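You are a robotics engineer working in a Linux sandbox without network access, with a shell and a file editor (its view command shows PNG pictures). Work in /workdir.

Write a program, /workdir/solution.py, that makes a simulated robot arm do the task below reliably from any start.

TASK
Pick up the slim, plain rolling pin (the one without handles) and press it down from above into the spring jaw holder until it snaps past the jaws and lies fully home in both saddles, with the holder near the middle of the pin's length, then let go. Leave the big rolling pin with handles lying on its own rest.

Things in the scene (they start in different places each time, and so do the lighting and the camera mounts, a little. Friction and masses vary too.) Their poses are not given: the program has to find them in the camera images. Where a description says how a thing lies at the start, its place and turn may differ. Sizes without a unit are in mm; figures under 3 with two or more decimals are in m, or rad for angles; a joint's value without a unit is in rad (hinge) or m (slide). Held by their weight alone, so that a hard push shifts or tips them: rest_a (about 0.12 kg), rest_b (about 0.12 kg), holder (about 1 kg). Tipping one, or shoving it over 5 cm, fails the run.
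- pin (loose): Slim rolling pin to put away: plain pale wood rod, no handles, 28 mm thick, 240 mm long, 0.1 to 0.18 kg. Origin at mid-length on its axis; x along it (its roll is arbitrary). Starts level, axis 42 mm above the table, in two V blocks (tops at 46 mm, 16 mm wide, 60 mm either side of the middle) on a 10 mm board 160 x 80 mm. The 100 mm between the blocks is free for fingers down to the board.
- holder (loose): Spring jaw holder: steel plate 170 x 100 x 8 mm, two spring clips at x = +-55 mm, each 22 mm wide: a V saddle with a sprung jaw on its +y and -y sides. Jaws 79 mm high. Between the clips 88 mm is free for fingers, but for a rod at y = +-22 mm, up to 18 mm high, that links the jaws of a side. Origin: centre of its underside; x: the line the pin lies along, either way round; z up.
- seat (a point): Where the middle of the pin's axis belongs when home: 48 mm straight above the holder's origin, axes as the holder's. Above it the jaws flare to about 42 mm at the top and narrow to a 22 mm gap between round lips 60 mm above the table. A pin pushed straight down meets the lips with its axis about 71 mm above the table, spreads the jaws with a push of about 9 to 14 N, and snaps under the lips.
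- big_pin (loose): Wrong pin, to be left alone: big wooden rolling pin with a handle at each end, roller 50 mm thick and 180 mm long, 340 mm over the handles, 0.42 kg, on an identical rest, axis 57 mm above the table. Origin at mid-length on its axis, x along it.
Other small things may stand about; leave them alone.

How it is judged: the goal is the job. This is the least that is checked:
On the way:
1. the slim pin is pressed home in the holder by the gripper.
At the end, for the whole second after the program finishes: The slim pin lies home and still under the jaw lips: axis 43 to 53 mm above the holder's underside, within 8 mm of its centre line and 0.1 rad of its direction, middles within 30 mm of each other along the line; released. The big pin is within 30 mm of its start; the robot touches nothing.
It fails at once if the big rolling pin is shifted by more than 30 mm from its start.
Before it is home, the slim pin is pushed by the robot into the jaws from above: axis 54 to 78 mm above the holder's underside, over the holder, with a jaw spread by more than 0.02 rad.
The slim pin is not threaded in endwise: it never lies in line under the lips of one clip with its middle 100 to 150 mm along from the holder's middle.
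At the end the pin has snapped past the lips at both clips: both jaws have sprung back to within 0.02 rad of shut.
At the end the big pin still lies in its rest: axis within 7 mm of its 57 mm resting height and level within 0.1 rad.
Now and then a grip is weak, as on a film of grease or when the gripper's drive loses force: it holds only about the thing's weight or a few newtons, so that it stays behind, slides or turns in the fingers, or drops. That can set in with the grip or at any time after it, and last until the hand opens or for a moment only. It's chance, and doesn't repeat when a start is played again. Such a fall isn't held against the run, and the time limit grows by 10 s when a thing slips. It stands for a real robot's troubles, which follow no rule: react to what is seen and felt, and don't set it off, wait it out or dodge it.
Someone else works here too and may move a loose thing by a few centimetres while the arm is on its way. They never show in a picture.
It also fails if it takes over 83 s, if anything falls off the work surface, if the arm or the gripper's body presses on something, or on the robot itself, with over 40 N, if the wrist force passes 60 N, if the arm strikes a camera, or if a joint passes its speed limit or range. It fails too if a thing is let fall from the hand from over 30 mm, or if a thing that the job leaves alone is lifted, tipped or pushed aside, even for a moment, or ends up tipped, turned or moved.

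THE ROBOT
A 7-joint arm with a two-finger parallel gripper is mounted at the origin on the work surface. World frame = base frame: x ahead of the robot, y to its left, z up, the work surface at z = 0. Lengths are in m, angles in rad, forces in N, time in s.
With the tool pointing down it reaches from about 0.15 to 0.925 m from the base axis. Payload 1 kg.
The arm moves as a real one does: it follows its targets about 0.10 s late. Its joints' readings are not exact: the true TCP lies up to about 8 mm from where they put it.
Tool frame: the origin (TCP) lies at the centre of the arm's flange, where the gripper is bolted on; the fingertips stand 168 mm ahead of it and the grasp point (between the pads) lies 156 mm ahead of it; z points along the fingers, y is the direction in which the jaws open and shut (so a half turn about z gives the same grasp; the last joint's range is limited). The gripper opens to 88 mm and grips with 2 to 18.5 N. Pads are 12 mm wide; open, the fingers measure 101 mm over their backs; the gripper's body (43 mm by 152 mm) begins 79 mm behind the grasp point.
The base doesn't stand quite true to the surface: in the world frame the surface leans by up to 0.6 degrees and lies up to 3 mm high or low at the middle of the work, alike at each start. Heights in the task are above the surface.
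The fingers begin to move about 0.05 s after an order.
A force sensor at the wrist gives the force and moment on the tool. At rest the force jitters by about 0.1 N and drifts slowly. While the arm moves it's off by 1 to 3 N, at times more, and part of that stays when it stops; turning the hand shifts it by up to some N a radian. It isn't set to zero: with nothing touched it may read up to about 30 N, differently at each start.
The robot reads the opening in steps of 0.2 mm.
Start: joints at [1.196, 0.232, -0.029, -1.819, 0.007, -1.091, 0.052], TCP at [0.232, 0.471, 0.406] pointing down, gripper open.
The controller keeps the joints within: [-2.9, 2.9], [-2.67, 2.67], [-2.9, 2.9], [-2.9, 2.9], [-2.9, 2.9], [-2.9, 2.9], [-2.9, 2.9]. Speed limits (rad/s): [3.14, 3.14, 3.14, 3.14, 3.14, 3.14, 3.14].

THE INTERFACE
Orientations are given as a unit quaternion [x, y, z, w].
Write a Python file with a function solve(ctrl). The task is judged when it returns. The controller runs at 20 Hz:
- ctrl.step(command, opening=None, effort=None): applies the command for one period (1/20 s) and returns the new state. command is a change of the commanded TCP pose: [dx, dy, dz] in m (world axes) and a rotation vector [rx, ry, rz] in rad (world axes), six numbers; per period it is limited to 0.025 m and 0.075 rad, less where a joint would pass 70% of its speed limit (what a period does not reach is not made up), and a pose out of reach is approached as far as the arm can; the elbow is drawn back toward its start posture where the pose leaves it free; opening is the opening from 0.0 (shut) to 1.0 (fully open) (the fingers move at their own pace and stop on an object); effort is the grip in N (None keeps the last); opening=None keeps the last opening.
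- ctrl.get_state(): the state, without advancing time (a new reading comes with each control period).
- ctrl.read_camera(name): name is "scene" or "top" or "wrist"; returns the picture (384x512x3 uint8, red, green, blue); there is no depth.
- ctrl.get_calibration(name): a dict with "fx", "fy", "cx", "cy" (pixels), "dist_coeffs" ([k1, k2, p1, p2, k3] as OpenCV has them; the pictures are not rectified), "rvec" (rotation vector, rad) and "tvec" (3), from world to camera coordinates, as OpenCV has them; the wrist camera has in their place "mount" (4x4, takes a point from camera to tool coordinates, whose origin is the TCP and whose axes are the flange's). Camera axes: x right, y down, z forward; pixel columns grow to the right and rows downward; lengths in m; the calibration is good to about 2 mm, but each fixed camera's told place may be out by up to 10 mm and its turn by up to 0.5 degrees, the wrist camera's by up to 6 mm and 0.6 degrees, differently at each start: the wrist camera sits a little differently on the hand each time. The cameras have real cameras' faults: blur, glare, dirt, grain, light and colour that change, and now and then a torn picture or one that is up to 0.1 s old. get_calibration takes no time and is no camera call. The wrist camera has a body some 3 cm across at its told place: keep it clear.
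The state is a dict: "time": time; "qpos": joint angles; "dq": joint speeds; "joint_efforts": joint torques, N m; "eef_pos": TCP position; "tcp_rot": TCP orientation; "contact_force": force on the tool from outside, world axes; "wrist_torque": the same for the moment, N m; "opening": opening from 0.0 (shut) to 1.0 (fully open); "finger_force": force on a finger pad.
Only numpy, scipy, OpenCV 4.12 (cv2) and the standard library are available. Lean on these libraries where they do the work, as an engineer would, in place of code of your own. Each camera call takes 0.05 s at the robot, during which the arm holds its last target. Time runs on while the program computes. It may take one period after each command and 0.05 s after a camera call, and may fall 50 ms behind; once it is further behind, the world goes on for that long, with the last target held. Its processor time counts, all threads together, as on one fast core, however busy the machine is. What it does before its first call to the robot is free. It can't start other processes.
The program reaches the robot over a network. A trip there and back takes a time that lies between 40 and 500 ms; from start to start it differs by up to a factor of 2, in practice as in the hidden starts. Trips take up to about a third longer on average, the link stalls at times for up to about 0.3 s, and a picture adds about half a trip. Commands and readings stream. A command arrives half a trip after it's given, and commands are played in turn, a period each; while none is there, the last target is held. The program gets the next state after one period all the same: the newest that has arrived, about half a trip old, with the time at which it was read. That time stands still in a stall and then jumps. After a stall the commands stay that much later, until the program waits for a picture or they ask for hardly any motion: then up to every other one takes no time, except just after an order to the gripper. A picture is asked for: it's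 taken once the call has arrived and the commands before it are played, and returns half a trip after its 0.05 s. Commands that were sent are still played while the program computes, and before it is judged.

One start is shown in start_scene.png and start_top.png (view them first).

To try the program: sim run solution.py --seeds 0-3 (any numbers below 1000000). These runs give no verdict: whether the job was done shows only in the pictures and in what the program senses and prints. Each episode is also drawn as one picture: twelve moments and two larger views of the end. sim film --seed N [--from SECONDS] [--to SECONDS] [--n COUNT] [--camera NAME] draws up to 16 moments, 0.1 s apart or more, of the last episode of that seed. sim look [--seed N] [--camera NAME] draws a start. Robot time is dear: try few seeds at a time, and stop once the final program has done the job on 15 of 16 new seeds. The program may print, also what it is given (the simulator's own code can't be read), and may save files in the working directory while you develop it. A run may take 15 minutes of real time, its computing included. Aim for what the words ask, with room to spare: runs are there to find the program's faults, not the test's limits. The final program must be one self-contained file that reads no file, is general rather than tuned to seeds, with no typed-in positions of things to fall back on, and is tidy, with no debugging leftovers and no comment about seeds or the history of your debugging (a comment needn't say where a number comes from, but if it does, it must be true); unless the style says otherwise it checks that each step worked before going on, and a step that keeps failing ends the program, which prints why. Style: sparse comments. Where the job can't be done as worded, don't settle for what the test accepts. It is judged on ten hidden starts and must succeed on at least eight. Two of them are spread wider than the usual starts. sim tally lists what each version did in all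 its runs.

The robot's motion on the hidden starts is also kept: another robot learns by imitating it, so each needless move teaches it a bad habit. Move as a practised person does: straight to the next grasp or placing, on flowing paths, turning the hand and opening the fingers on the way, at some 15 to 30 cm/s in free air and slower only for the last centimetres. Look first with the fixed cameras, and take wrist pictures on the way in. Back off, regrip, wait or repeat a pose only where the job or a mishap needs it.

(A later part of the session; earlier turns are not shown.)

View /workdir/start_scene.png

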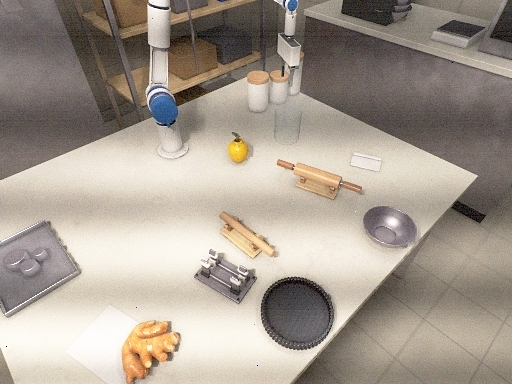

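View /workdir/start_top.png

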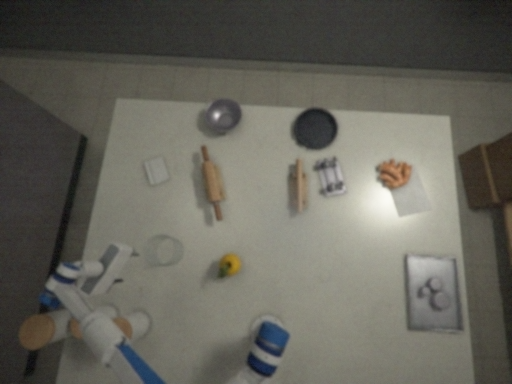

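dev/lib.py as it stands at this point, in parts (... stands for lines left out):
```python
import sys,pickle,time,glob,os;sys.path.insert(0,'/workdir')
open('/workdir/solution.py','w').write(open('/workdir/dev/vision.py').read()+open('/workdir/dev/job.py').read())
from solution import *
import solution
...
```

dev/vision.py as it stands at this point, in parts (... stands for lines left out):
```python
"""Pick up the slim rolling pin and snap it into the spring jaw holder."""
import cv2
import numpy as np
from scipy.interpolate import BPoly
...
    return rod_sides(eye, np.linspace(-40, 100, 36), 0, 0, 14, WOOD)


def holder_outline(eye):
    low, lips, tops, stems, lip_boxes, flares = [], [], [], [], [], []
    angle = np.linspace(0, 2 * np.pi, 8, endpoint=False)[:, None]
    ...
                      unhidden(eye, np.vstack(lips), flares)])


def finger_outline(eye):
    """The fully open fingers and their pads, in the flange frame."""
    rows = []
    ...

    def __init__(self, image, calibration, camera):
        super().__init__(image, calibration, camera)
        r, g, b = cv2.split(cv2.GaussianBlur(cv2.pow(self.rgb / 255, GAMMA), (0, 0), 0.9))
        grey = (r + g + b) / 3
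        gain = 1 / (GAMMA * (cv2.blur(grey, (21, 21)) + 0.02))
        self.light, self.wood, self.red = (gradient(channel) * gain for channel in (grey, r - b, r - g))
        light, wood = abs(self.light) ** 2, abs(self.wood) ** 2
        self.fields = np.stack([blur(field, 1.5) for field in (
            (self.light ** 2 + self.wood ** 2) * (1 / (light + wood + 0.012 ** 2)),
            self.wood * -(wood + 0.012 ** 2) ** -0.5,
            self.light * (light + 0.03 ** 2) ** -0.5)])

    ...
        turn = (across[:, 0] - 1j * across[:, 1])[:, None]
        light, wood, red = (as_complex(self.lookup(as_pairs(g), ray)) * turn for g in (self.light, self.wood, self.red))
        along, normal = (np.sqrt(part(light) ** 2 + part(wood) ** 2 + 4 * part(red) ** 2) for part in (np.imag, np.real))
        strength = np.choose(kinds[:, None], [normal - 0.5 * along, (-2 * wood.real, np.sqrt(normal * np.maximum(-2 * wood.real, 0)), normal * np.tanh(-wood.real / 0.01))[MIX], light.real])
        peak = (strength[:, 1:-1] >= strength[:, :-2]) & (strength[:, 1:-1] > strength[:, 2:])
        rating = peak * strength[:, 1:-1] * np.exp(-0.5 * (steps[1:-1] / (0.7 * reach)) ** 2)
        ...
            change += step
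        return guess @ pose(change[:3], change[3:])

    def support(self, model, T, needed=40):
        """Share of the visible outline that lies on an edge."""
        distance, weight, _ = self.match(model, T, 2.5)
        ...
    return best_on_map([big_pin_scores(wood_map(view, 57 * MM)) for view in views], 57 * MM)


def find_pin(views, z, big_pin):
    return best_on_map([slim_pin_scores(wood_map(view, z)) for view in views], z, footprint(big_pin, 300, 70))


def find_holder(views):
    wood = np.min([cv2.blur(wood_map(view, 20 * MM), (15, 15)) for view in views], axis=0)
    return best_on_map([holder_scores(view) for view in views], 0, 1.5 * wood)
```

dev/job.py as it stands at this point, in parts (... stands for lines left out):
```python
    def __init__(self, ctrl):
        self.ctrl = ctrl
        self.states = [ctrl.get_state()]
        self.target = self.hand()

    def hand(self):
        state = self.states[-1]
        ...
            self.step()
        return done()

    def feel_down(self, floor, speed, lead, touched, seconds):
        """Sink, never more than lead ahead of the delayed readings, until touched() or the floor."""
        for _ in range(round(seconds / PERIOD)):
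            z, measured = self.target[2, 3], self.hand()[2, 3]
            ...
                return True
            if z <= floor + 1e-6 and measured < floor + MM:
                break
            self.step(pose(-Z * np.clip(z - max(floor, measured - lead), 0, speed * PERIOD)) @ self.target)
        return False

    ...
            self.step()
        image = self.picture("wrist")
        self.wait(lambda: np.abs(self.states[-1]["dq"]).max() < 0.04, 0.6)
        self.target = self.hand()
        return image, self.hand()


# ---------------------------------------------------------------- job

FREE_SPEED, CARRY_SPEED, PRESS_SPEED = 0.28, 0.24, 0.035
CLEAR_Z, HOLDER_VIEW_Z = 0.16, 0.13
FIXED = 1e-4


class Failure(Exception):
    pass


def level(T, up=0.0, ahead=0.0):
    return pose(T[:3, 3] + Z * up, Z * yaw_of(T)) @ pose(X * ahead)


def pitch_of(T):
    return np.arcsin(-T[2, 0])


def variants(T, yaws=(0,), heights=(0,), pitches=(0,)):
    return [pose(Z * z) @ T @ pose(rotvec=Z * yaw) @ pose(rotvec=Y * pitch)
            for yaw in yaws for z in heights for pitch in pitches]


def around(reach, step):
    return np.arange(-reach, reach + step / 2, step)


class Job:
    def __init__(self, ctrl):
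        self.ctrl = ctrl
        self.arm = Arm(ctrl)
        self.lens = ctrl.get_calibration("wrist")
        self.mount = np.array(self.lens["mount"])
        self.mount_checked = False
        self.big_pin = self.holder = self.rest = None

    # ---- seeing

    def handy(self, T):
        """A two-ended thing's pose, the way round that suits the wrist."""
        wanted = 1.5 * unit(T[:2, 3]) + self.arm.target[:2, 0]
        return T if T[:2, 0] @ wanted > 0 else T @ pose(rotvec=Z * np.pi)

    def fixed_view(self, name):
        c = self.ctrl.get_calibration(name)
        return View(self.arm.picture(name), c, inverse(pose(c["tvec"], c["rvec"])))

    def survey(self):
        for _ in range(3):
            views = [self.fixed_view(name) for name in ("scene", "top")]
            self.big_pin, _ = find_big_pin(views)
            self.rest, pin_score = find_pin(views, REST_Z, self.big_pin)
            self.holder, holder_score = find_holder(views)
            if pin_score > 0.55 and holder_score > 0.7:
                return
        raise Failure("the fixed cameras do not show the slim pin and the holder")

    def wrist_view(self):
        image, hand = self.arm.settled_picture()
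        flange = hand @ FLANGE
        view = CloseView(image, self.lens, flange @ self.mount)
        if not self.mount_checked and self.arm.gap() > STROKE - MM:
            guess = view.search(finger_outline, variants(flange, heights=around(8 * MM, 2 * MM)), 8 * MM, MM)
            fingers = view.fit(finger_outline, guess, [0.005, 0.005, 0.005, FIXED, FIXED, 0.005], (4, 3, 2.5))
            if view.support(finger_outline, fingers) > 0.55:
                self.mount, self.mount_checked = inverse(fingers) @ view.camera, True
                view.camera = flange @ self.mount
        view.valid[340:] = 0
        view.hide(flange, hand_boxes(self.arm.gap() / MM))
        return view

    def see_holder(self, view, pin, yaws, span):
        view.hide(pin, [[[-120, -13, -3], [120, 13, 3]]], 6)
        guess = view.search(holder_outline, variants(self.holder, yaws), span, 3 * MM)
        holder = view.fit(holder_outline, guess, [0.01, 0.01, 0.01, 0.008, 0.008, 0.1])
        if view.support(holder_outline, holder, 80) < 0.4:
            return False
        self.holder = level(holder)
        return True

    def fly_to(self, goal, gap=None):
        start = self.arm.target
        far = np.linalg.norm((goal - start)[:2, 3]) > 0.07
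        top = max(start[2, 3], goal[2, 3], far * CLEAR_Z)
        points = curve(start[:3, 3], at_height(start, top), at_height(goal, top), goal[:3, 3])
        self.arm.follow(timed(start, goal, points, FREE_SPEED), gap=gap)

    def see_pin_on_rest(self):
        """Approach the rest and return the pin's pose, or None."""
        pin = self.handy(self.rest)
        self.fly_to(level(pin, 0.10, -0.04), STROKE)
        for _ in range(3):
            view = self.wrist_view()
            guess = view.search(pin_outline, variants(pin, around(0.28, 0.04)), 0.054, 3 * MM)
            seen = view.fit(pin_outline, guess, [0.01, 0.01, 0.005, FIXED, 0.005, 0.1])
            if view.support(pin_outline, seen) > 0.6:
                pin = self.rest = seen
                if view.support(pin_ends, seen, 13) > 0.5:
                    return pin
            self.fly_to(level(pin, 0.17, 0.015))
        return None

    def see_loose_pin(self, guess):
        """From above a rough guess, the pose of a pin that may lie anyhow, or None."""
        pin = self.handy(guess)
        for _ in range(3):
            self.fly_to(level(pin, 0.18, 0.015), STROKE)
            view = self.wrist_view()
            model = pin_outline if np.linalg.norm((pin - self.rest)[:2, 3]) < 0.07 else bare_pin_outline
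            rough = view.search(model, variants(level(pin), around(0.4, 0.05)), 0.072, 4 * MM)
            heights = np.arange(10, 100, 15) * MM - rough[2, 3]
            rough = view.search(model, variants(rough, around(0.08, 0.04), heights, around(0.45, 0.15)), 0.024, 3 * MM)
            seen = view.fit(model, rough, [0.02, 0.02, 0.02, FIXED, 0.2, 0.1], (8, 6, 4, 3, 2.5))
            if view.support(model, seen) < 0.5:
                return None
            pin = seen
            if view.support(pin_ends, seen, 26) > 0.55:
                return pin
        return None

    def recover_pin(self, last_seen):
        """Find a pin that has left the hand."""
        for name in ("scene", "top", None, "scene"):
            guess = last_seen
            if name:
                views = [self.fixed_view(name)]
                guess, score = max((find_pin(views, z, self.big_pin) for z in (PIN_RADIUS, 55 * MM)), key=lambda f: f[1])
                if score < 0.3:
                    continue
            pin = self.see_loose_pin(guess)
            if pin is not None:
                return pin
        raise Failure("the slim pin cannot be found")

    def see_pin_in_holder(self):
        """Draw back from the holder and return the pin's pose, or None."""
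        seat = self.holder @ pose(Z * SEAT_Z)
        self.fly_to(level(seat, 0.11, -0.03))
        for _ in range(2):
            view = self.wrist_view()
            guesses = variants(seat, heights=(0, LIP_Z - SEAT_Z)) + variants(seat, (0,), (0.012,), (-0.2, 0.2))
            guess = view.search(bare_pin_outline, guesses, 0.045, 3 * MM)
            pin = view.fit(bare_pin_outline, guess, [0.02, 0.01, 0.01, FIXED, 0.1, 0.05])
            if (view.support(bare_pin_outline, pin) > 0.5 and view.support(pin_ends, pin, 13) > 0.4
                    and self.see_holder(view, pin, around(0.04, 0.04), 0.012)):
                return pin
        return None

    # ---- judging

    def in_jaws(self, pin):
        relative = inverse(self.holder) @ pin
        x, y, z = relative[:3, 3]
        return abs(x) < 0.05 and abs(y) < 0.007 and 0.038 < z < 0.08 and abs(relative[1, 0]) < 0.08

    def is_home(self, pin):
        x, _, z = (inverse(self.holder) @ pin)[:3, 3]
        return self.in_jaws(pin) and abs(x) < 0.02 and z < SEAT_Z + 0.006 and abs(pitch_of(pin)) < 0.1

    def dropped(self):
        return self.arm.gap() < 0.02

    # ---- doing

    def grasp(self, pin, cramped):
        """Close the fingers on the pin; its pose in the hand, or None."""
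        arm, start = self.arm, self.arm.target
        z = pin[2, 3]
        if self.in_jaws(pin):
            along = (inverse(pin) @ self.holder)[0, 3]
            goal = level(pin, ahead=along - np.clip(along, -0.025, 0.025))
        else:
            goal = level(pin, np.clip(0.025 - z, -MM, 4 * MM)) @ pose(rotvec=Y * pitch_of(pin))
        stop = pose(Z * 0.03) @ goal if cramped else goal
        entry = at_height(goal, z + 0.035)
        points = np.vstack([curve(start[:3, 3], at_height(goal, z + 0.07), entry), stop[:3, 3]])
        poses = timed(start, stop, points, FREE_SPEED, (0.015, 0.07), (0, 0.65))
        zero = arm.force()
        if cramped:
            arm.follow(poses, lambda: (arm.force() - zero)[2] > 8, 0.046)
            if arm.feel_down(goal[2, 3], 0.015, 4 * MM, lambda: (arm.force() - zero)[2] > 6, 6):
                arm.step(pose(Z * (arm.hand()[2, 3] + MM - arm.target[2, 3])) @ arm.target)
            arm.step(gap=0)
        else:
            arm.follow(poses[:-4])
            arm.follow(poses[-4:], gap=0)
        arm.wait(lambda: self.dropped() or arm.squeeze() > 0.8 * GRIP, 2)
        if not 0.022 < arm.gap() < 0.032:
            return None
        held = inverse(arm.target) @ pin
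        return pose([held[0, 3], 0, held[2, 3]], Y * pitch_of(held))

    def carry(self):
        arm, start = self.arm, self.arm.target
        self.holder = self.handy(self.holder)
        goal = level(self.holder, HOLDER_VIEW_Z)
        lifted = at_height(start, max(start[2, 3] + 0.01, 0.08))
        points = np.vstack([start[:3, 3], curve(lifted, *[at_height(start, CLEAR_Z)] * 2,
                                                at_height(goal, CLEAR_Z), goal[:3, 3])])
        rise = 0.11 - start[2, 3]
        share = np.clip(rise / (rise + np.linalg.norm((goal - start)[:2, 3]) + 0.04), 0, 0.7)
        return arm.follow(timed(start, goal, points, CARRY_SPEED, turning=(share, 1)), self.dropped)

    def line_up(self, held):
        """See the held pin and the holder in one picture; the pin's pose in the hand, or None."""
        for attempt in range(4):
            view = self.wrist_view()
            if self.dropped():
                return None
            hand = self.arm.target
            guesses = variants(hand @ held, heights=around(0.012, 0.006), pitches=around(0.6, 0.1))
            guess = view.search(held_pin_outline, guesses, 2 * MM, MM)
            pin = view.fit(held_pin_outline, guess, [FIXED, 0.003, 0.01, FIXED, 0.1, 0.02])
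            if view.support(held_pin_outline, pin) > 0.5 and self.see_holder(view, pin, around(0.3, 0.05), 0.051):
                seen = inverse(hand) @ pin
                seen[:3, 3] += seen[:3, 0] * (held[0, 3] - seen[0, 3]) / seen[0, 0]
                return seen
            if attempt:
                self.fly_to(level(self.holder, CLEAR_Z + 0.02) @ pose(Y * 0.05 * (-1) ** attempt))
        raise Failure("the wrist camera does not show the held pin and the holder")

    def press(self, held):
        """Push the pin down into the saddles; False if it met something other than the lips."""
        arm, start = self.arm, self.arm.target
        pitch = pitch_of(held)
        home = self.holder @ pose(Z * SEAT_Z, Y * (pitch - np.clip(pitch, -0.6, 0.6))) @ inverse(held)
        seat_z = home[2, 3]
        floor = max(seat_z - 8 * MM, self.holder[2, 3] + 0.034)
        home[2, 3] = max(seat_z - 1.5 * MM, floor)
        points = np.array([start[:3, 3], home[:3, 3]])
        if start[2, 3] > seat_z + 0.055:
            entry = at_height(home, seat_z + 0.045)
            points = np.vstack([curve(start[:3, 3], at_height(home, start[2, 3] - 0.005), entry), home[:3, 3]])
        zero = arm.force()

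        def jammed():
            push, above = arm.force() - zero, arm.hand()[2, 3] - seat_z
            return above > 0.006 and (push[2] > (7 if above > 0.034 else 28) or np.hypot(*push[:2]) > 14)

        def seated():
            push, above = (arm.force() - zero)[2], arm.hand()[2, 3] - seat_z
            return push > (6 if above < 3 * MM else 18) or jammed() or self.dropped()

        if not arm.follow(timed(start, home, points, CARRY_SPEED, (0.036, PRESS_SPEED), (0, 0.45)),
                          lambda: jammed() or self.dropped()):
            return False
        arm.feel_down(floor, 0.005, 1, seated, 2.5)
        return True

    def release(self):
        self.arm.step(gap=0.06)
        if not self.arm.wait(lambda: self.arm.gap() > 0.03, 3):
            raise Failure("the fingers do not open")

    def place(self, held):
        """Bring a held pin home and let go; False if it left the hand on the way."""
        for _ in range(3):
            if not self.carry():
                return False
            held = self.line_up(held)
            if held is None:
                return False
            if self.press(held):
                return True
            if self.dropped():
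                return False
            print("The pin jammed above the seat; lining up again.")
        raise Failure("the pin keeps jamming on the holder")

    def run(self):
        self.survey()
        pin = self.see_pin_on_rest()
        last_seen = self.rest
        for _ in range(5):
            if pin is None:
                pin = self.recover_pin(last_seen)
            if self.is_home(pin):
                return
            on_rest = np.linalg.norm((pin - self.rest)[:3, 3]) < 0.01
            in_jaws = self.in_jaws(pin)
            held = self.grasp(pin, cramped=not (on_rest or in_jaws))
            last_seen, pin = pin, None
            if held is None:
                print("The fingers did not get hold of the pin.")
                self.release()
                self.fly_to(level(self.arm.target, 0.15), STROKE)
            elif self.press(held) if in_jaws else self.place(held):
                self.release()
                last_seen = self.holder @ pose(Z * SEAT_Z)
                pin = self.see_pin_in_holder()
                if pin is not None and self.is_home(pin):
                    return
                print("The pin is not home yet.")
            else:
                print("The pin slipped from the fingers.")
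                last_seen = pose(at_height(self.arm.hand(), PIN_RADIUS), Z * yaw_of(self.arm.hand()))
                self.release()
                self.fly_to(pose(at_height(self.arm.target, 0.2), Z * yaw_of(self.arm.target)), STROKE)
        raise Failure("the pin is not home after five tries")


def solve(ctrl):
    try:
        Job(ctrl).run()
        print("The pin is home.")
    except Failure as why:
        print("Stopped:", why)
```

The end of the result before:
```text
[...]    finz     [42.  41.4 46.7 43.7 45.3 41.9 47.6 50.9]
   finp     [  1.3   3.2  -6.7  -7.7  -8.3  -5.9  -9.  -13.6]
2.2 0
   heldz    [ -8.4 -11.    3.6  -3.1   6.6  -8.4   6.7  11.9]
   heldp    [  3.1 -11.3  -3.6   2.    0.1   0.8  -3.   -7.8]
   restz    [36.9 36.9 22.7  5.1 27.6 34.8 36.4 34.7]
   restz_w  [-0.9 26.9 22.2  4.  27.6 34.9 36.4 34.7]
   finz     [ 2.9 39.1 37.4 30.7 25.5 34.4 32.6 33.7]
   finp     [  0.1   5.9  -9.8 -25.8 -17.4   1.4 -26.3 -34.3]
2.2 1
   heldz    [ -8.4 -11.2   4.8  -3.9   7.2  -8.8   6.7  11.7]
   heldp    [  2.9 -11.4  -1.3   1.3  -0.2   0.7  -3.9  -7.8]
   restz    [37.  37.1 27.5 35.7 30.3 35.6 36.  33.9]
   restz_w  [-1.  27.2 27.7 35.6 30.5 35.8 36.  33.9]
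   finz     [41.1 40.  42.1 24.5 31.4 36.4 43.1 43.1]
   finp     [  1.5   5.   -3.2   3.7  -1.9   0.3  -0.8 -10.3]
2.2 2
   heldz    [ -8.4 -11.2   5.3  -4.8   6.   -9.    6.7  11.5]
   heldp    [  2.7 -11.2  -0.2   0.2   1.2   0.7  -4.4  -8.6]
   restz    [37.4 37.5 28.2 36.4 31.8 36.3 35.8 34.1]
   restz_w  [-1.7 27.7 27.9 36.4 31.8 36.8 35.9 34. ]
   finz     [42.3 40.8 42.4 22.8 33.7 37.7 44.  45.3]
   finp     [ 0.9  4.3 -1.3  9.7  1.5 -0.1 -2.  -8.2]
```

```bash
cd /workdir; python3 - <<'E'
s=open('dev/vision.py').read()
s=s.replace('''        r, g, b = cv2.split(cv2.GaussianBlur(cv2.pow(self.rgb / 255, GAMMA), (0, 0), 0.9))
        grey = (r + g + b) / 3
        gain = 1 / (GAMMA * (cv2.blur(grey, (21, 21)) + 0.02))
''','''        r, g, b = cv2.split(cv2.GaussianBlur(self.rgb, (0, 0), 0.9))
        grey = (r + g + b) / 3
        gain = 1 / (cv2.blur(grey, (21, 21)) + 10)
''').replace("\nGAMMA = 1\nMIX = 0","")
s=s.replace("(-2 * wood.real, np.sqrt(normal * np.maximum(-2 * wood.real, 0)), normal * np.tanh(-wood.real / 0.01))[MIX]","normal * np.tanh(-wood.real / 0.01)")
s=s.replace("self.wood * -(wood + 0.012 ** 2) ** -0.5","self.wood * -(wood + 0.035 ** 2) ** -0.5")
a=s.index("    def fit(");b=s.index("    def support(")
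s=s[:a]+s[b:]
s=s.replace('''needed)


# ---''','''needed)


def fit(views, model, guess, spread, reaches=(6, 4, 3, 2.5)):
    """Refine a pose; spread is the doubt in the guess along and about the thing's own axes."""
    change = np.zeros(6)
    prior = np.diag(1 / np.square(spread))
    for reach in reaches:
        matches = [view.match(model, guess @ pose(change[:3], change[3:]), reach) for view in views]
        distance, weight, J = map(np.concatenate, zip(*matches))
        step = np.zeros(6)
        for scale in np.geomspace(reach, reach / 3, 5):
            w = weight / (1 + ((distance - J @ step) / scale) ** 2) ** 2 / 4
            step = np.linalg.solve(J.T @ (w[:, None] * J) + prior, J.T @ (w * distance) - prior @ change)
        change += step
    return guess @ pose(change[:3], change[3:])


# ---''')
a=s.index("def holder_outline");b=s.index("def finger_outline")
s=s[:a]+'''HP = dict(sx=78, sy=43, sr=3.7, by=33, bz=14, b0=40, b1=70, rz=15, rr=3, px=85, py=50, lr=8, ll=11)


def holder_outline(eye):
    """Plate, rods, corner screws, hinge blocks and lips."""
    sx_, sy_, sr, by, bz, b0, b1, rz, rr, px, py, lr, ll = HP.values()
    low, lips, stems, lip_boxes, flares = [], [], [], [], []
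    angle = np.linspace(0, 2 * np.pi, 14, endpoint=False)[:, None]
    ring = np.cos(angle) * X + np.sin(angle) * Y
    for s in (-1, 1):
        low.append(line(eye, [-82, py * s, 7], [82, py * s, 7], 0, 18))
        low.append(line(eye, [px * s, -47, 7], [px * s, 47, 7], 0, 8))
        low.append(rod_sides(eye, np.linspace(-36, 36, 6), 22 * s, rz, rr))
    for sx, sy in signs():
        mirror = np.array([sx, sy, 1])
        screw, block = mirror * [sx_, sy_, 9], mirror * [55, 25, 11]
        low.append(sharp_edge(eye, screw + sr * ring, np.cross(Z, ring), screw, DARK))
        z = bz if eye[1] * sy < by else 8
        low.append(line(eye, mirror * [b0, by, z], mirror * [b1, by, z], block, 6, DARK))
        lips.append(rod_sides(eye, sx * np.linspace(46, 64, 4), 19 * sy, 60, lr))
        lips += [ball_cap(eye, mirror * [55 + ll * e, 19, 60], lr, sx * e * X) for e in (-1, 1)]
        stems += [mirror * [[43, 0, 9], [67, 26, 46]], mirror * [[43, 17, 46], [67, 26, 56]]]
        lip_boxes.append(mirror * [[36, 11, 54], [74, 27, 66]])
        flares.append(mirror * [[43, 16, 69], [67, 25, 80]])
    return np.vstack([unhidden(eye, np.vstack(low), stems + lip_boxes + flares),
                      unhidden(eye, np.vstack(lips), flares)])


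'''+s[b:]
a=s.index("def find_pin");b=s.index("def find_holder")
s=s[:a]+'''def find_pin(woods, z, big_pin):
    return best_on_map([slim_pin_scores(wood) for wood in woods], z, footprint(big_pin, 300, 70))


'''+s[b:]
open('dev/vision.py','w').write(s)

s=open('dev/job.py').read()
s=s.replace('''        self.target = self.hand()
        return image''','''        if np.linalg.norm((self.target - self.hand())[:3, 3]) > 3 * MM:
            self.target = self.hand()
        return image''')
s=s[:s.index('# ---------------------------------------------------------------- job')]
s+='''# ---------------------------------------------------------------- job

FREE_SPEED, CARRY_SPEED, PRESS_SPEED = 0.28, 0.24, 0.035
CLEAR_Z, HOLDER_VIEW_Z = 0.16, 0.13
PIN_VIEW = pose([0.02, 0, 0.16])
SIDE_VIEW = pose([0.02, 0.055, 0.16])
FIXED = 1e-4
SEATED, SLID, JAMMED, DROPPED = range(4)


class Failure(Exception):
    pass


def level(T, up=0.0):
    return pose(T[:3, 3] + Z * up, Z * yaw_of(T))


def pitch_of(T):
    return np.arcsin(-T[2, 0])


def apart(A, B):
    return np.linalg.norm((A - B)[:2, 3])


def variants(T, yaws=(0,), heights=(0,), pitches=(0,)):
    return [pose(Z * z) @ T @ pose(rotvec=Z * yaw) @ pose(rotvec=Y * pitch)
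            for yaw in yaws for z in heights for pitch in pitches]


def around(reach, step):
    return np.arange(-reach, reach + step / 2, step)


class Job:
    def __init__(self, ctrl):
        self.ctrl = ctrl
        self.arm = Arm(ctrl)
        self.lens = ctrl.get_calibration("wrist")
        self.mount = np.array(self.lens["mount"])
        self.mount_checked = False
        self.first_wood = {}
        self.big_pin = self.holder = self.rest = None

    # ---- seeing

    def handy(self, T):
        """A two-ended thing's pose, the way round that suits the wrist."""
        wanted = 1.5 * unit(T[:2, 3]) + self.arm.target[:2, 0]
        return T if T[:2, 0] @ wanted > 0 else T @ pose(rotvec=Z * np.pi)

    def fixed_view(self, name):
        c = self.ctrl.get_calibration(name)
        return View(self.arm.picture(name), c, inverse(pose(c["tvec"], c["rvec"])))

    def survey(self):
        for _ in range(3):
            views = {name: self.fixed_view(name) for name in ("scene", "top")}
            self.first_wood = {name: wood_map(view, REST_Z) for name, view in views.items()}
            self.big_pin, _ = find_big_pin(views.values())
            self.rest, pin_score = find_pin(self.first_wood.values(), REST_Z, self.big_pin)
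            self.holder, holder_score = find_holder(views.values())
            if pin_score > 0.55 and holder_score > 0.7:
                return
        raise Failure("the fixed cameras do not show the slim pin and the holder")

    def wrist_view(self):
        """Take a wrist picture; the first that shows the open fingers well also corrects the camera's mount."""
        image, hand = self.arm.settled_picture()
        flange = hand @ FLANGE
        view = CloseView(image, self.lens, flange @ self.mount)
        if not self.mount_checked and self.arm.gap() > STROKE - MM:
            guess = view.search(finger_outline, variants(flange, heights=around(8 * MM, 2 * MM)), 8 * MM, MM)
            fingers = fit([view], finger_outline, guess, [0.005, 0.005, 0.005, FIXED, FIXED, 0.005], (4, 3, 2.5))
            if view.support(finger_outline, fingers) > 0.55:
                self.mount, self.mount_checked = inverse(fingers) @ view.camera, True
                view.camera = flange @ self.mount
        view.valid[340:] = 0
        view.hide(flange, hand_boxes(self.arm.gap() / MM))
        return view

    def see_holder(self, view, pin, turn, span):
        view = copy.copy(view)
        view.valid = view.valid.copy()
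        view.hide(pin, [[[-120, -13, -3], [120, 13, 3]]], 6)
        guess = view.search(holder_outline, variants(self.holder, around(turn, 0.05)), span, 3 * MM)
        guess = view.search(holder_outline, variants(guess, around(0.02, 0.02), around(0.004, 0.004)), 4 * MM, MM)
        holder = fit([view], holder_outline, guess, [0.01, 0.01, 0.004, 0.005, 0.005, 0.1], (4, 3, 2.5))
        if view.support(holder_outline, holder, 80) < 0.42:
            return False
        self.holder = level(holder)
        return True

    def see_pin_on_rest(self, tries):
        """From above the rest, the pose of the pin lying in it, or None."""
        for _ in range(tries):
            rest = self.handy(self.rest)
            self.fly_to(level(rest) @ PIN_VIEW, STROKE)
            view = self.wrist_view()
            guess = view.search(pin_outline, variants(rest, around(0.28, 0.04)), 0.054, 3 * MM)
            pin = fit([view], pin_outline, guess, [0.01, 0.01, 0.005, FIXED, FIXED, 0.1])
            if view.support(pin_outline, pin) > 0.65 and abs(pin[2, 3] - rest[2, 3]) < 0.012:
                self.rest = pin
                if view.support(pin_ends, pin, 26) > 0.4:
                    return pin
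        return None

    def see_loose_pin(self, guess):
        """From two viewpoints near a rough guess, the pose of a pin that may lie anyhow, or None."""
        pin = self.handy(guess)
        for _ in range(3):
            self.fly_to(level(pin, 0.03) @ SIDE_VIEW, STROKE)
            first = self.wrist_view()
            model = pin_outline if apart(pin, self.rest) < 0.07 else bare_pin_outline
            pin = first.search(model, variants(level(pin), around(0.4, 0.05)), 0.072, 4 * MM)
            heights = np.arange(10, 100, 15) * MM - pin[2, 3]
            pin = first.search(model, variants(pin, around(0.08, 0.04), heights, around(0.45, 0.15)), 0.024, 3 * MM)
            pin = fit([first], model, pin, [0.02, 0.02, 0.02, FIXED, 0.2, 0.1], (8, 6, 4, 3, 2.5))
            if first.support(model, pin) < 0.45:
                return None
            self.fly_to(level(pin) @ PIN_VIEW)
            second = self.wrist_view()
            pin = fit([first, second], model, pin, [0.02, 0.02, 0.02, FIXED, 0.2, 0.1], (12, 8, 6, 4, 3, 2.5))
            if min(view.support(model, pin) for view in (first, second)) > 0.5:
                if second.support(pin_ends, pin, 26) > 0.4:
                    return pin
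        return None

    def places_to_look(self, last_seen):
        """Rough poses of a lost pin: wood where there was none at the start, then any bar of wood."""
        for name in ("scene", "top"):
            wood = wood_map(self.fixed_view(name), REST_Z)
            for values in (wood * (1 - self.first_wood[name]), wood):
                guess, score = find_pin([values], REST_Z, self.big_pin)
                if score > 0.4:
                    yield guess
        yield last_seen

    def recover_pin(self, last_seen):
        if apart(last_seen, self.rest) < 0.02:
            pin = self.see_pin_on_rest(1)
            if pin is not None:
                return pin
        for _ in range(2):
            tried = []
            for guess in self.places_to_look(last_seen):
                if all(apart(guess, other) > 0.05 for other in tried):
                    tried.append(guess)
                    pin = self.see_loose_pin(guess)
                    if pin is not None:
                        return pin
        raise Failure("the slim pin cannot be found")

    def see_pin_in_jaws(self):
        """Draw back to one side, where parallax tells how high the pin lies in the jaws; its pose or None."""
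        seat = self.holder @ pose(Z * SEAT_Z)
        self.fly_to(seat @ SIDE_VIEW, STROKE)
        for _ in range(2):
            view = self.wrist_view()
            guesses = variants(seat, heights=(0, LIP_Z - SEAT_Z)) + variants(seat, (0,), (0.012,), (-0.2, 0.2))
            guess = view.search(bare_pin_outline, guesses, 0.045, 3 * MM)
            pin = fit([view], bare_pin_outline, guess, [0.02, 0.01, 0.01, FIXED, 0.1, 0.05])
            if view.support(bare_pin_outline, pin) > 0.5 and self.see_holder(view, pin, 0.05, 0.012):
                local = inverse(self.holder) @ pin
                guess = self.holder @ pose(local[:3, 3] * [1, 0, 1], Y * pitch_of(pin))
                pin = fit([view], bare_pin_outline, guess, [0.02, 0.0004, 0.02, FIXED, 0.2, 0.004], (8, 6, 4, 3))
                if view.support(bare_pin_outline, pin) > 0.5 and view.support(pin_ends, pin, 26) > 0.4:
                    return pin
        return None

    def line_up(self, held):
        """See the held pin and the holder in one picture; the pin's pose in the hand, or None if it is gone."""
        for attempt in range(5):
            if attempt > 1:
                self.fly_to(level(self.holder, CLEAR_Z + 0.02) @ pose(Y * 0.05 * (-1) ** attempt))
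            view = self.wrist_view()
            if self.dropped():
                return None
            hand = self.arm.hand()
            guesses = variants(hand @ held, heights=around(0.012, 0.004), pitches=around(0.9, 0.15))
            guess = view.search(held_pin_outline, guesses, 2 * MM, MM)
            pin = fit([view], held_pin_outline, guess, [FIXED, 0.003, 0.01, FIXED, 0.1, 0.02])
            if abs(pitch_of(inverse(hand @ held) @ pin)) < 0.08:
                guess = pose(pin[:3, 3], rotvec_of(hand @ held))
                pin = fit([view], held_pin_outline, guess, [FIXED, 0.003, 0.01, FIXED, FIXED, 0.02], (4, 3))
            if view.support(held_pin_outline, pin) > 0.5 and self.see_holder(view, pin, 0.3, 0.051):
                seen = inverse(hand) @ pin
                seen[:3, 3] += seen[:3, 0] * (held[0, 3] - seen[0, 3]) / seen[0, 0]
                return seen
        raise Failure("the wrist camera does not show the held pin and the holder")

    # ---- judging

    def in_jaws(self, pin):
        local = inverse(self.holder) @ pin
        x, y, z = local[:3, 3]
        return abs(x) < 0.05 and abs(y) < 0.007 and 0.038 < z < 0.08 and abs(local[1, 0]) < 0.08

    def is_home(self, pin):
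        x, _, z = (inverse(self.holder) @ pin)[:3, 3]
        return self.in_jaws(pin) and abs(x) < 0.02 and z + 0.055 * abs(pitch_of(pin)) < (SEAT_Z + LIP_Z) / 2

    def dropped(self):
        return self.arm.gap() < 0.02

    # ---- doing

    def fly_to(self, goal, gap=None):
        start = self.arm.target
        top = max(start[2, 3], goal[2, 3], CLEAR_Z)
        points = curve(start[:3, 3], at_height(start, top), at_height(goal, top), goal[:3, 3])
        rise = np.clip((0.11 - start[2, 3]) / 0.2, 0, 0.5)
        self.arm.follow(timed(start, goal, points, FREE_SPEED, turning=(rise, 0.95)), gap=gap)

    def grasp(self, pin):
        """Close the fingers on the pin; its pose in the hand, or None."""
        arm, start, z = self.arm, self.arm.target, pin[2, 3]
        on_rest = np.linalg.norm((pin - self.rest)[:3, 3]) < 0.005
        cramped = not (on_rest or self.in_jaws(pin))
        if self.in_jaws(pin):
            along = (inverse(pin) @ self.holder)[0, 3]
            goal = level(pin) @ pose(X * (along - np.clip(along, -0.025, 0.025)))
        else:
            goal = level(pin, np.clip(0.025 - z, 0, 3 * MM)) @ pose(rotvec=Y * pitch_of(pin))
        stop = pose(Z * 0.03) @ goal if cramped else goal
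        points = np.array([start[:3, 3], stop[:3, 3]])
        if start[2, 3] > z + 0.07:
            points = np.vstack([curve(start[:3, 3], at_height(goal, z + 0.08), at_height(goal, z + 0.035)), points[1]])
        poses = timed(start, stop, points, FREE_SPEED, (0.015, 0.07), (0, 0.65))
        zero = arm.force()
        if cramped:
            arm.follow(poses, lambda: (arm.force() - zero)[2] > 8, 0.046)
            if arm.feel_down(goal[2, 3], 0.015, lambda: (arm.force() - zero)[2] > 6, 6):
                arm.step(pose(Z * (arm.hand()[2, 3] + MM - arm.target[2, 3])) @ arm.target)
            arm.step(gap=0)
        else:
            arm.follow(poses[:-3])
            arm.follow(poses[-3:], gap=0)
        arm.wait(lambda: self.dropped() or arm.squeeze() > 0.8 * GRIP, 1.5)
        if not 0.022 < arm.gap() < 0.032:
            return None
        held = inverse(arm.target) @ pin
        return pose([held[0, 3], 0, held[2, 3]], Y * pitch_of(held))

    def carry(self):
        arm, start = self.arm, self.arm.target
        self.holder = self.handy(self.holder)
        goal = level(self.holder, HOLDER_VIEW_Z)
        lifted = at_height(start, max(start[2, 3] + 0.01, 0.08))
        points = np.vstack([start[:3, 3], curve(lifted, *[at_height(start, CLEAR_Z)] * 2,
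                                                at_height(goal, CLEAR_Z), goal[:3, 3])])
        rise = max(0.11 - start[2, 3], 0)
        share = rise / (rise + apart(start, goal) + 0.04)
        return arm.follow(timed(start, goal, points, CARRY_SPEED, turning=(share, 1)), self.dropped)

    def press(self, held):
        """Push the pin past the lips and down until the saddles are felt."""
        arm, start = self.arm, self.arm.target
        pitch = pitch_of(held)
        home = self.holder @ pose(Z * SEAT_Z, Y * (pitch - np.clip(pitch, -0.6, 0.6))) @ inverse(held)
        seat_z = home[2, 3]
        floor = self.holder[2, 3] + 0.034  # keeps the fingertips above the rods
        home[2, 3] = max(seat_z - 2 * MM, floor)
        points = np.array([start[:3, 3], home[:3, 3]])
        if start[2, 3] > seat_z + 0.055:
            entry = at_height(home, seat_z + 0.045)
            points = np.vstack([curve(start[:3, 3], at_height(home, start[2, 3] - 0.005), entry), points[1]])
        zero = arm.force()
        peak, snapped, outcome = 0, False, None

        def over():
            nonlocal peak, snapped, outcome
            force, above = arm.force() - zero, arm.hand()[2, 3] - seat_z
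            if above < 0.03:
                peak = max(peak, force[2])
                snapped |= peak > 5.5 and force[2] < peak - 4.5
            if self.dropped():
                outcome = DROPPED
            elif above > 0.01 and (force[2] > (8 if above > 0.034 else 25) or np.hypot(*force[:2]) > 14):
                outcome = JAMMED
            elif above < 0.01 and force[2] > (6 if snapped and above < 0.003 else 16):
                outcome = SEATED
            elif above < 0.004 and peak < 5.5 and start[2, 3] > seat_z + 0.02:
                outcome = SLID
            return outcome is not None

        if arm.follow(timed(start, home, points, CARRY_SPEED, (0.036, PRESS_SPEED), (0, 0.45)), over):
            arm.feel_down(floor, 0.008, over, 4)
        return outcome

    def release(self):
        self.arm.step(gap=0.06)
        if not self.arm.wait(lambda: self.arm.gap() > 0.03, 3):
            raise Failure("the fingers do not open")

    def place(self, held):
        for _ in range(3):
            held = self.line_up(held) if self.carry() else None
            outcome = DROPPED if held is None else self.press(held)
            if outcome != JAMMED:
                return outcome
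            print("The pin jammed above the seat; lining up again.")
        raise Failure("the pin keeps jamming on the holder")

    def put_away(self, pin):
        """One try from the pin's present pose; returns its pose afterwards."""
        arm, in_jaws = self.arm, self.in_jaws(pin)
        held = self.grasp(pin)
        if held is None:
            print("The fingers did not get hold of the pin.")
            self.release()
            self.fly_to(level(pin) @ PIN_VIEW, STROKE)
            return self.recover_pin(pin)
        outcome = self.press(held) if in_jaws else self.place(held)
        if outcome == DROPPED:
            print("The pin slipped from the fingers.")
            last_seen = pose(at_height(arm.hand(), REST_Z), Z * yaw_of(arm.hand()))
            if apart(last_seen, self.rest) >= 0.02:
                self.fly_to(level(arm.target, 0.22 - arm.target[2, 3]), STROKE)
            return self.recover_pin(last_seen)
        self.release()
        if outcome == SLID and not in_jaws:
            print("The fingers slid down past the pin, which lies on the lips.")
            return self.holder @ pose(Z * LIP_Z)
        pin = self.see_pin_in_jaws()
        return self.recover_pin(self.holder @ pose(Z * SEAT_Z)) if pin is None else pin

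    def run(self):
        self.survey()
        pin = self.see_pin_on_rest(3)
        if pin is None:
            pin = self.recover_pin(self.rest)
        else:
            self.holder[2, 3] = pin[2, 3] - REST_Z
        for _ in range(6):
            pin = self.put_away(self.handy(pin))
            if self.is_home(pin):
                return
        raise Failure("the pin is not home after six tries")


def solve(ctrl):
    try:
        Job(ctrl).run()
        print("The pin is home.")
    except Failure as why:
        print("Stopped:", why)
'''
s=s.replace('''    def feel_down(self, floor, speed, lead, touched, seconds):
        """Sink, never more than lead ahead of the delayed readings, until touched() or the floor."""''','''    def feel_down(self, floor, speed, touched, seconds):
        """Sink until touched() or the floor, never far ahead of the delayed readings."""''').replace("measured - lead","measured - 4 * MM")
open('dev/job.py','w').write(s)
E
sed -i 's/^import cv2$/import copy\n\nimport cv2/' dev/vision.py
cat > dev/t3.py <<'E'
from lib import *
from scipy.optimize import minimize
S=[]
for k in ('r2','r3','r4','r5','r6','r7','r8','r9'):
    j,V=views(k);j.holder[2,3]=-.003
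    for v in V:
        if apart(v.hand,j.holder)>.06: continue
        if v.gap<.03:
            pin=fit([v],held_pin_outline,v.search(held_pin_outline,variants(v.hand,heights=around(.012,.004)),.002,.001),[FIXED,.003,.01,FIXED,FIXED,.02])
            print('held',(inverse(v.hand)@pin)[:3,3]*1e3)
        else:
            pin=fit([v],bare_pin_outline,v.search(bare_pin_outline,[j.holder@pose(Z*.048)],.04,.002),[.01,.01,.005,FIXED,FIXED,.03])
        ok=j.see_holder(v,pin,.3,.051);v.hide(pin,[[[-120, -13, -3], [120, 13, 3]]],6);S.append((v,j.holder.copy()))
        print(k,ok,j.holder[:3,3]*1e3,'%.3f %.2f'%(yaw_of(j.holder),v.support(holder_outline,j.holder)))
keys=list(HP)
def cost():
    return np.mean([np.mean(w/(1+d**2)) for d,w,_ in (v.match(holder_outline,T,3) for v,T in S)])
for it in range(2):
  for k in keys:
    x0=HP[k];best=max((HP.update({k:x0+d}) or cost(),d) for d in np.array([-1,-.6,-.3,0,.3,.6,1])*(3 if k in('bz','rz') else 1));HP[k]=round(x0+best[1],2)
  S=[(v,fit([v],holder_outline,T,[0.01,0.01,0.004,0.005,0.005,0.1],(3,2.5))) for v,T in S];print(cost(),{k:float(v) for k,v in HP.items()})
print(np.array([T[2,3]*1e3 for v,T in S]))
o=[draw(v,[(holder_outline,T)],3)[:900,500:1180] for v,T in S if v.gap<.03][2:]
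cv2.imwrite('m.png',np.vstack([np.hstack(o[:3]),np.hstack(o[3:6])]))
E
python3 dev/t3.py
```

View /workdir/m.png

```text
held [ 0.  -0.2  5.6]
r2 True [ 637.1 -240.7   -2.9] -0.262 0.79
r2 True [ 639.  -243.    -2.3] -0.266 0.77
held [-2.1  0.2  8.8]
r3 True [401.7 101.2  -3.4] 0.034 0.61
r3 True [404.3 102.2  -2.8] 0.035 0.79
held [0.  0.1 5.2]
r4 True [ 568.3 -327.8    0. ] -0.256 0.75
r4 True [ 569.1 -330.    -2.7] -0.252 0.71
r4 True [ 583.4 -337.    -2.8] -0.242 0.73
held [ 2.2 -0.4  5. ]
r5 True [495.5 332.7  -2.7] -0.144 0.71
r5 True [495.4 332.1  -4. ] -0.150 0.68
held [ 1.1 -1.   4.7]
r6 True [473.  315.4  -4.4] -0.081 0.64
r6 True [472.6 315.7  -6.6] -0.081 0.76
r6 True [472.1 316.9  -6.8] -0.073 0.73
held [2.2 0.1 3.2]
r7 True [591.5 324.2  -1.5] -0.171 0.75
r7 True [592.1 325.4  -2.1] -0.177 0.77
held [-1.2  0.2  8.8]
r8 True [ 544.5 -156.    -5.9] 0.158 0.60
r8 True [ 545.9 -159.2   -4.2] 0.149 0.68
held [ 1.   0.3 16.9]
r9 True [552.  127.3  -4.7] 0.154 0.82
r9 True [553.5 126.6  -3.8] 0.154 0.76
0.6260534805363815 {'sx': 78.0, 'sy': 42.7, 'sr': 4.0, 'by': 33.0, 'bz': 17.0, 'b0': 40.3, 'b1': 71.0, 'rz': 15.0, 'rr': 2.7, 'px': 84.7, 'py': 50.0, 'lr': 8.0, 'll': 10.7}
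0.6502359862336091 {'sx': 78.0, 'sy': 42.4, 'sr': 4.0, 'by': 33.0, 'bz': 17.9, 'b0': 39.3, 'b1': 71.6, 'rz': 16.8, 'rr': 2.4, 'px': 84.7, 'py': 50.0, 'lr': 8.0, 'll': 10.4}
[-1.2 -1.7 -2.  -1.8  2.8 -2.8 -2.8 -3.6 -3.4 -3.9 -3.  -5.6 -1.7 -1.  -3.  -2.1 -4.2 -2.9]
```

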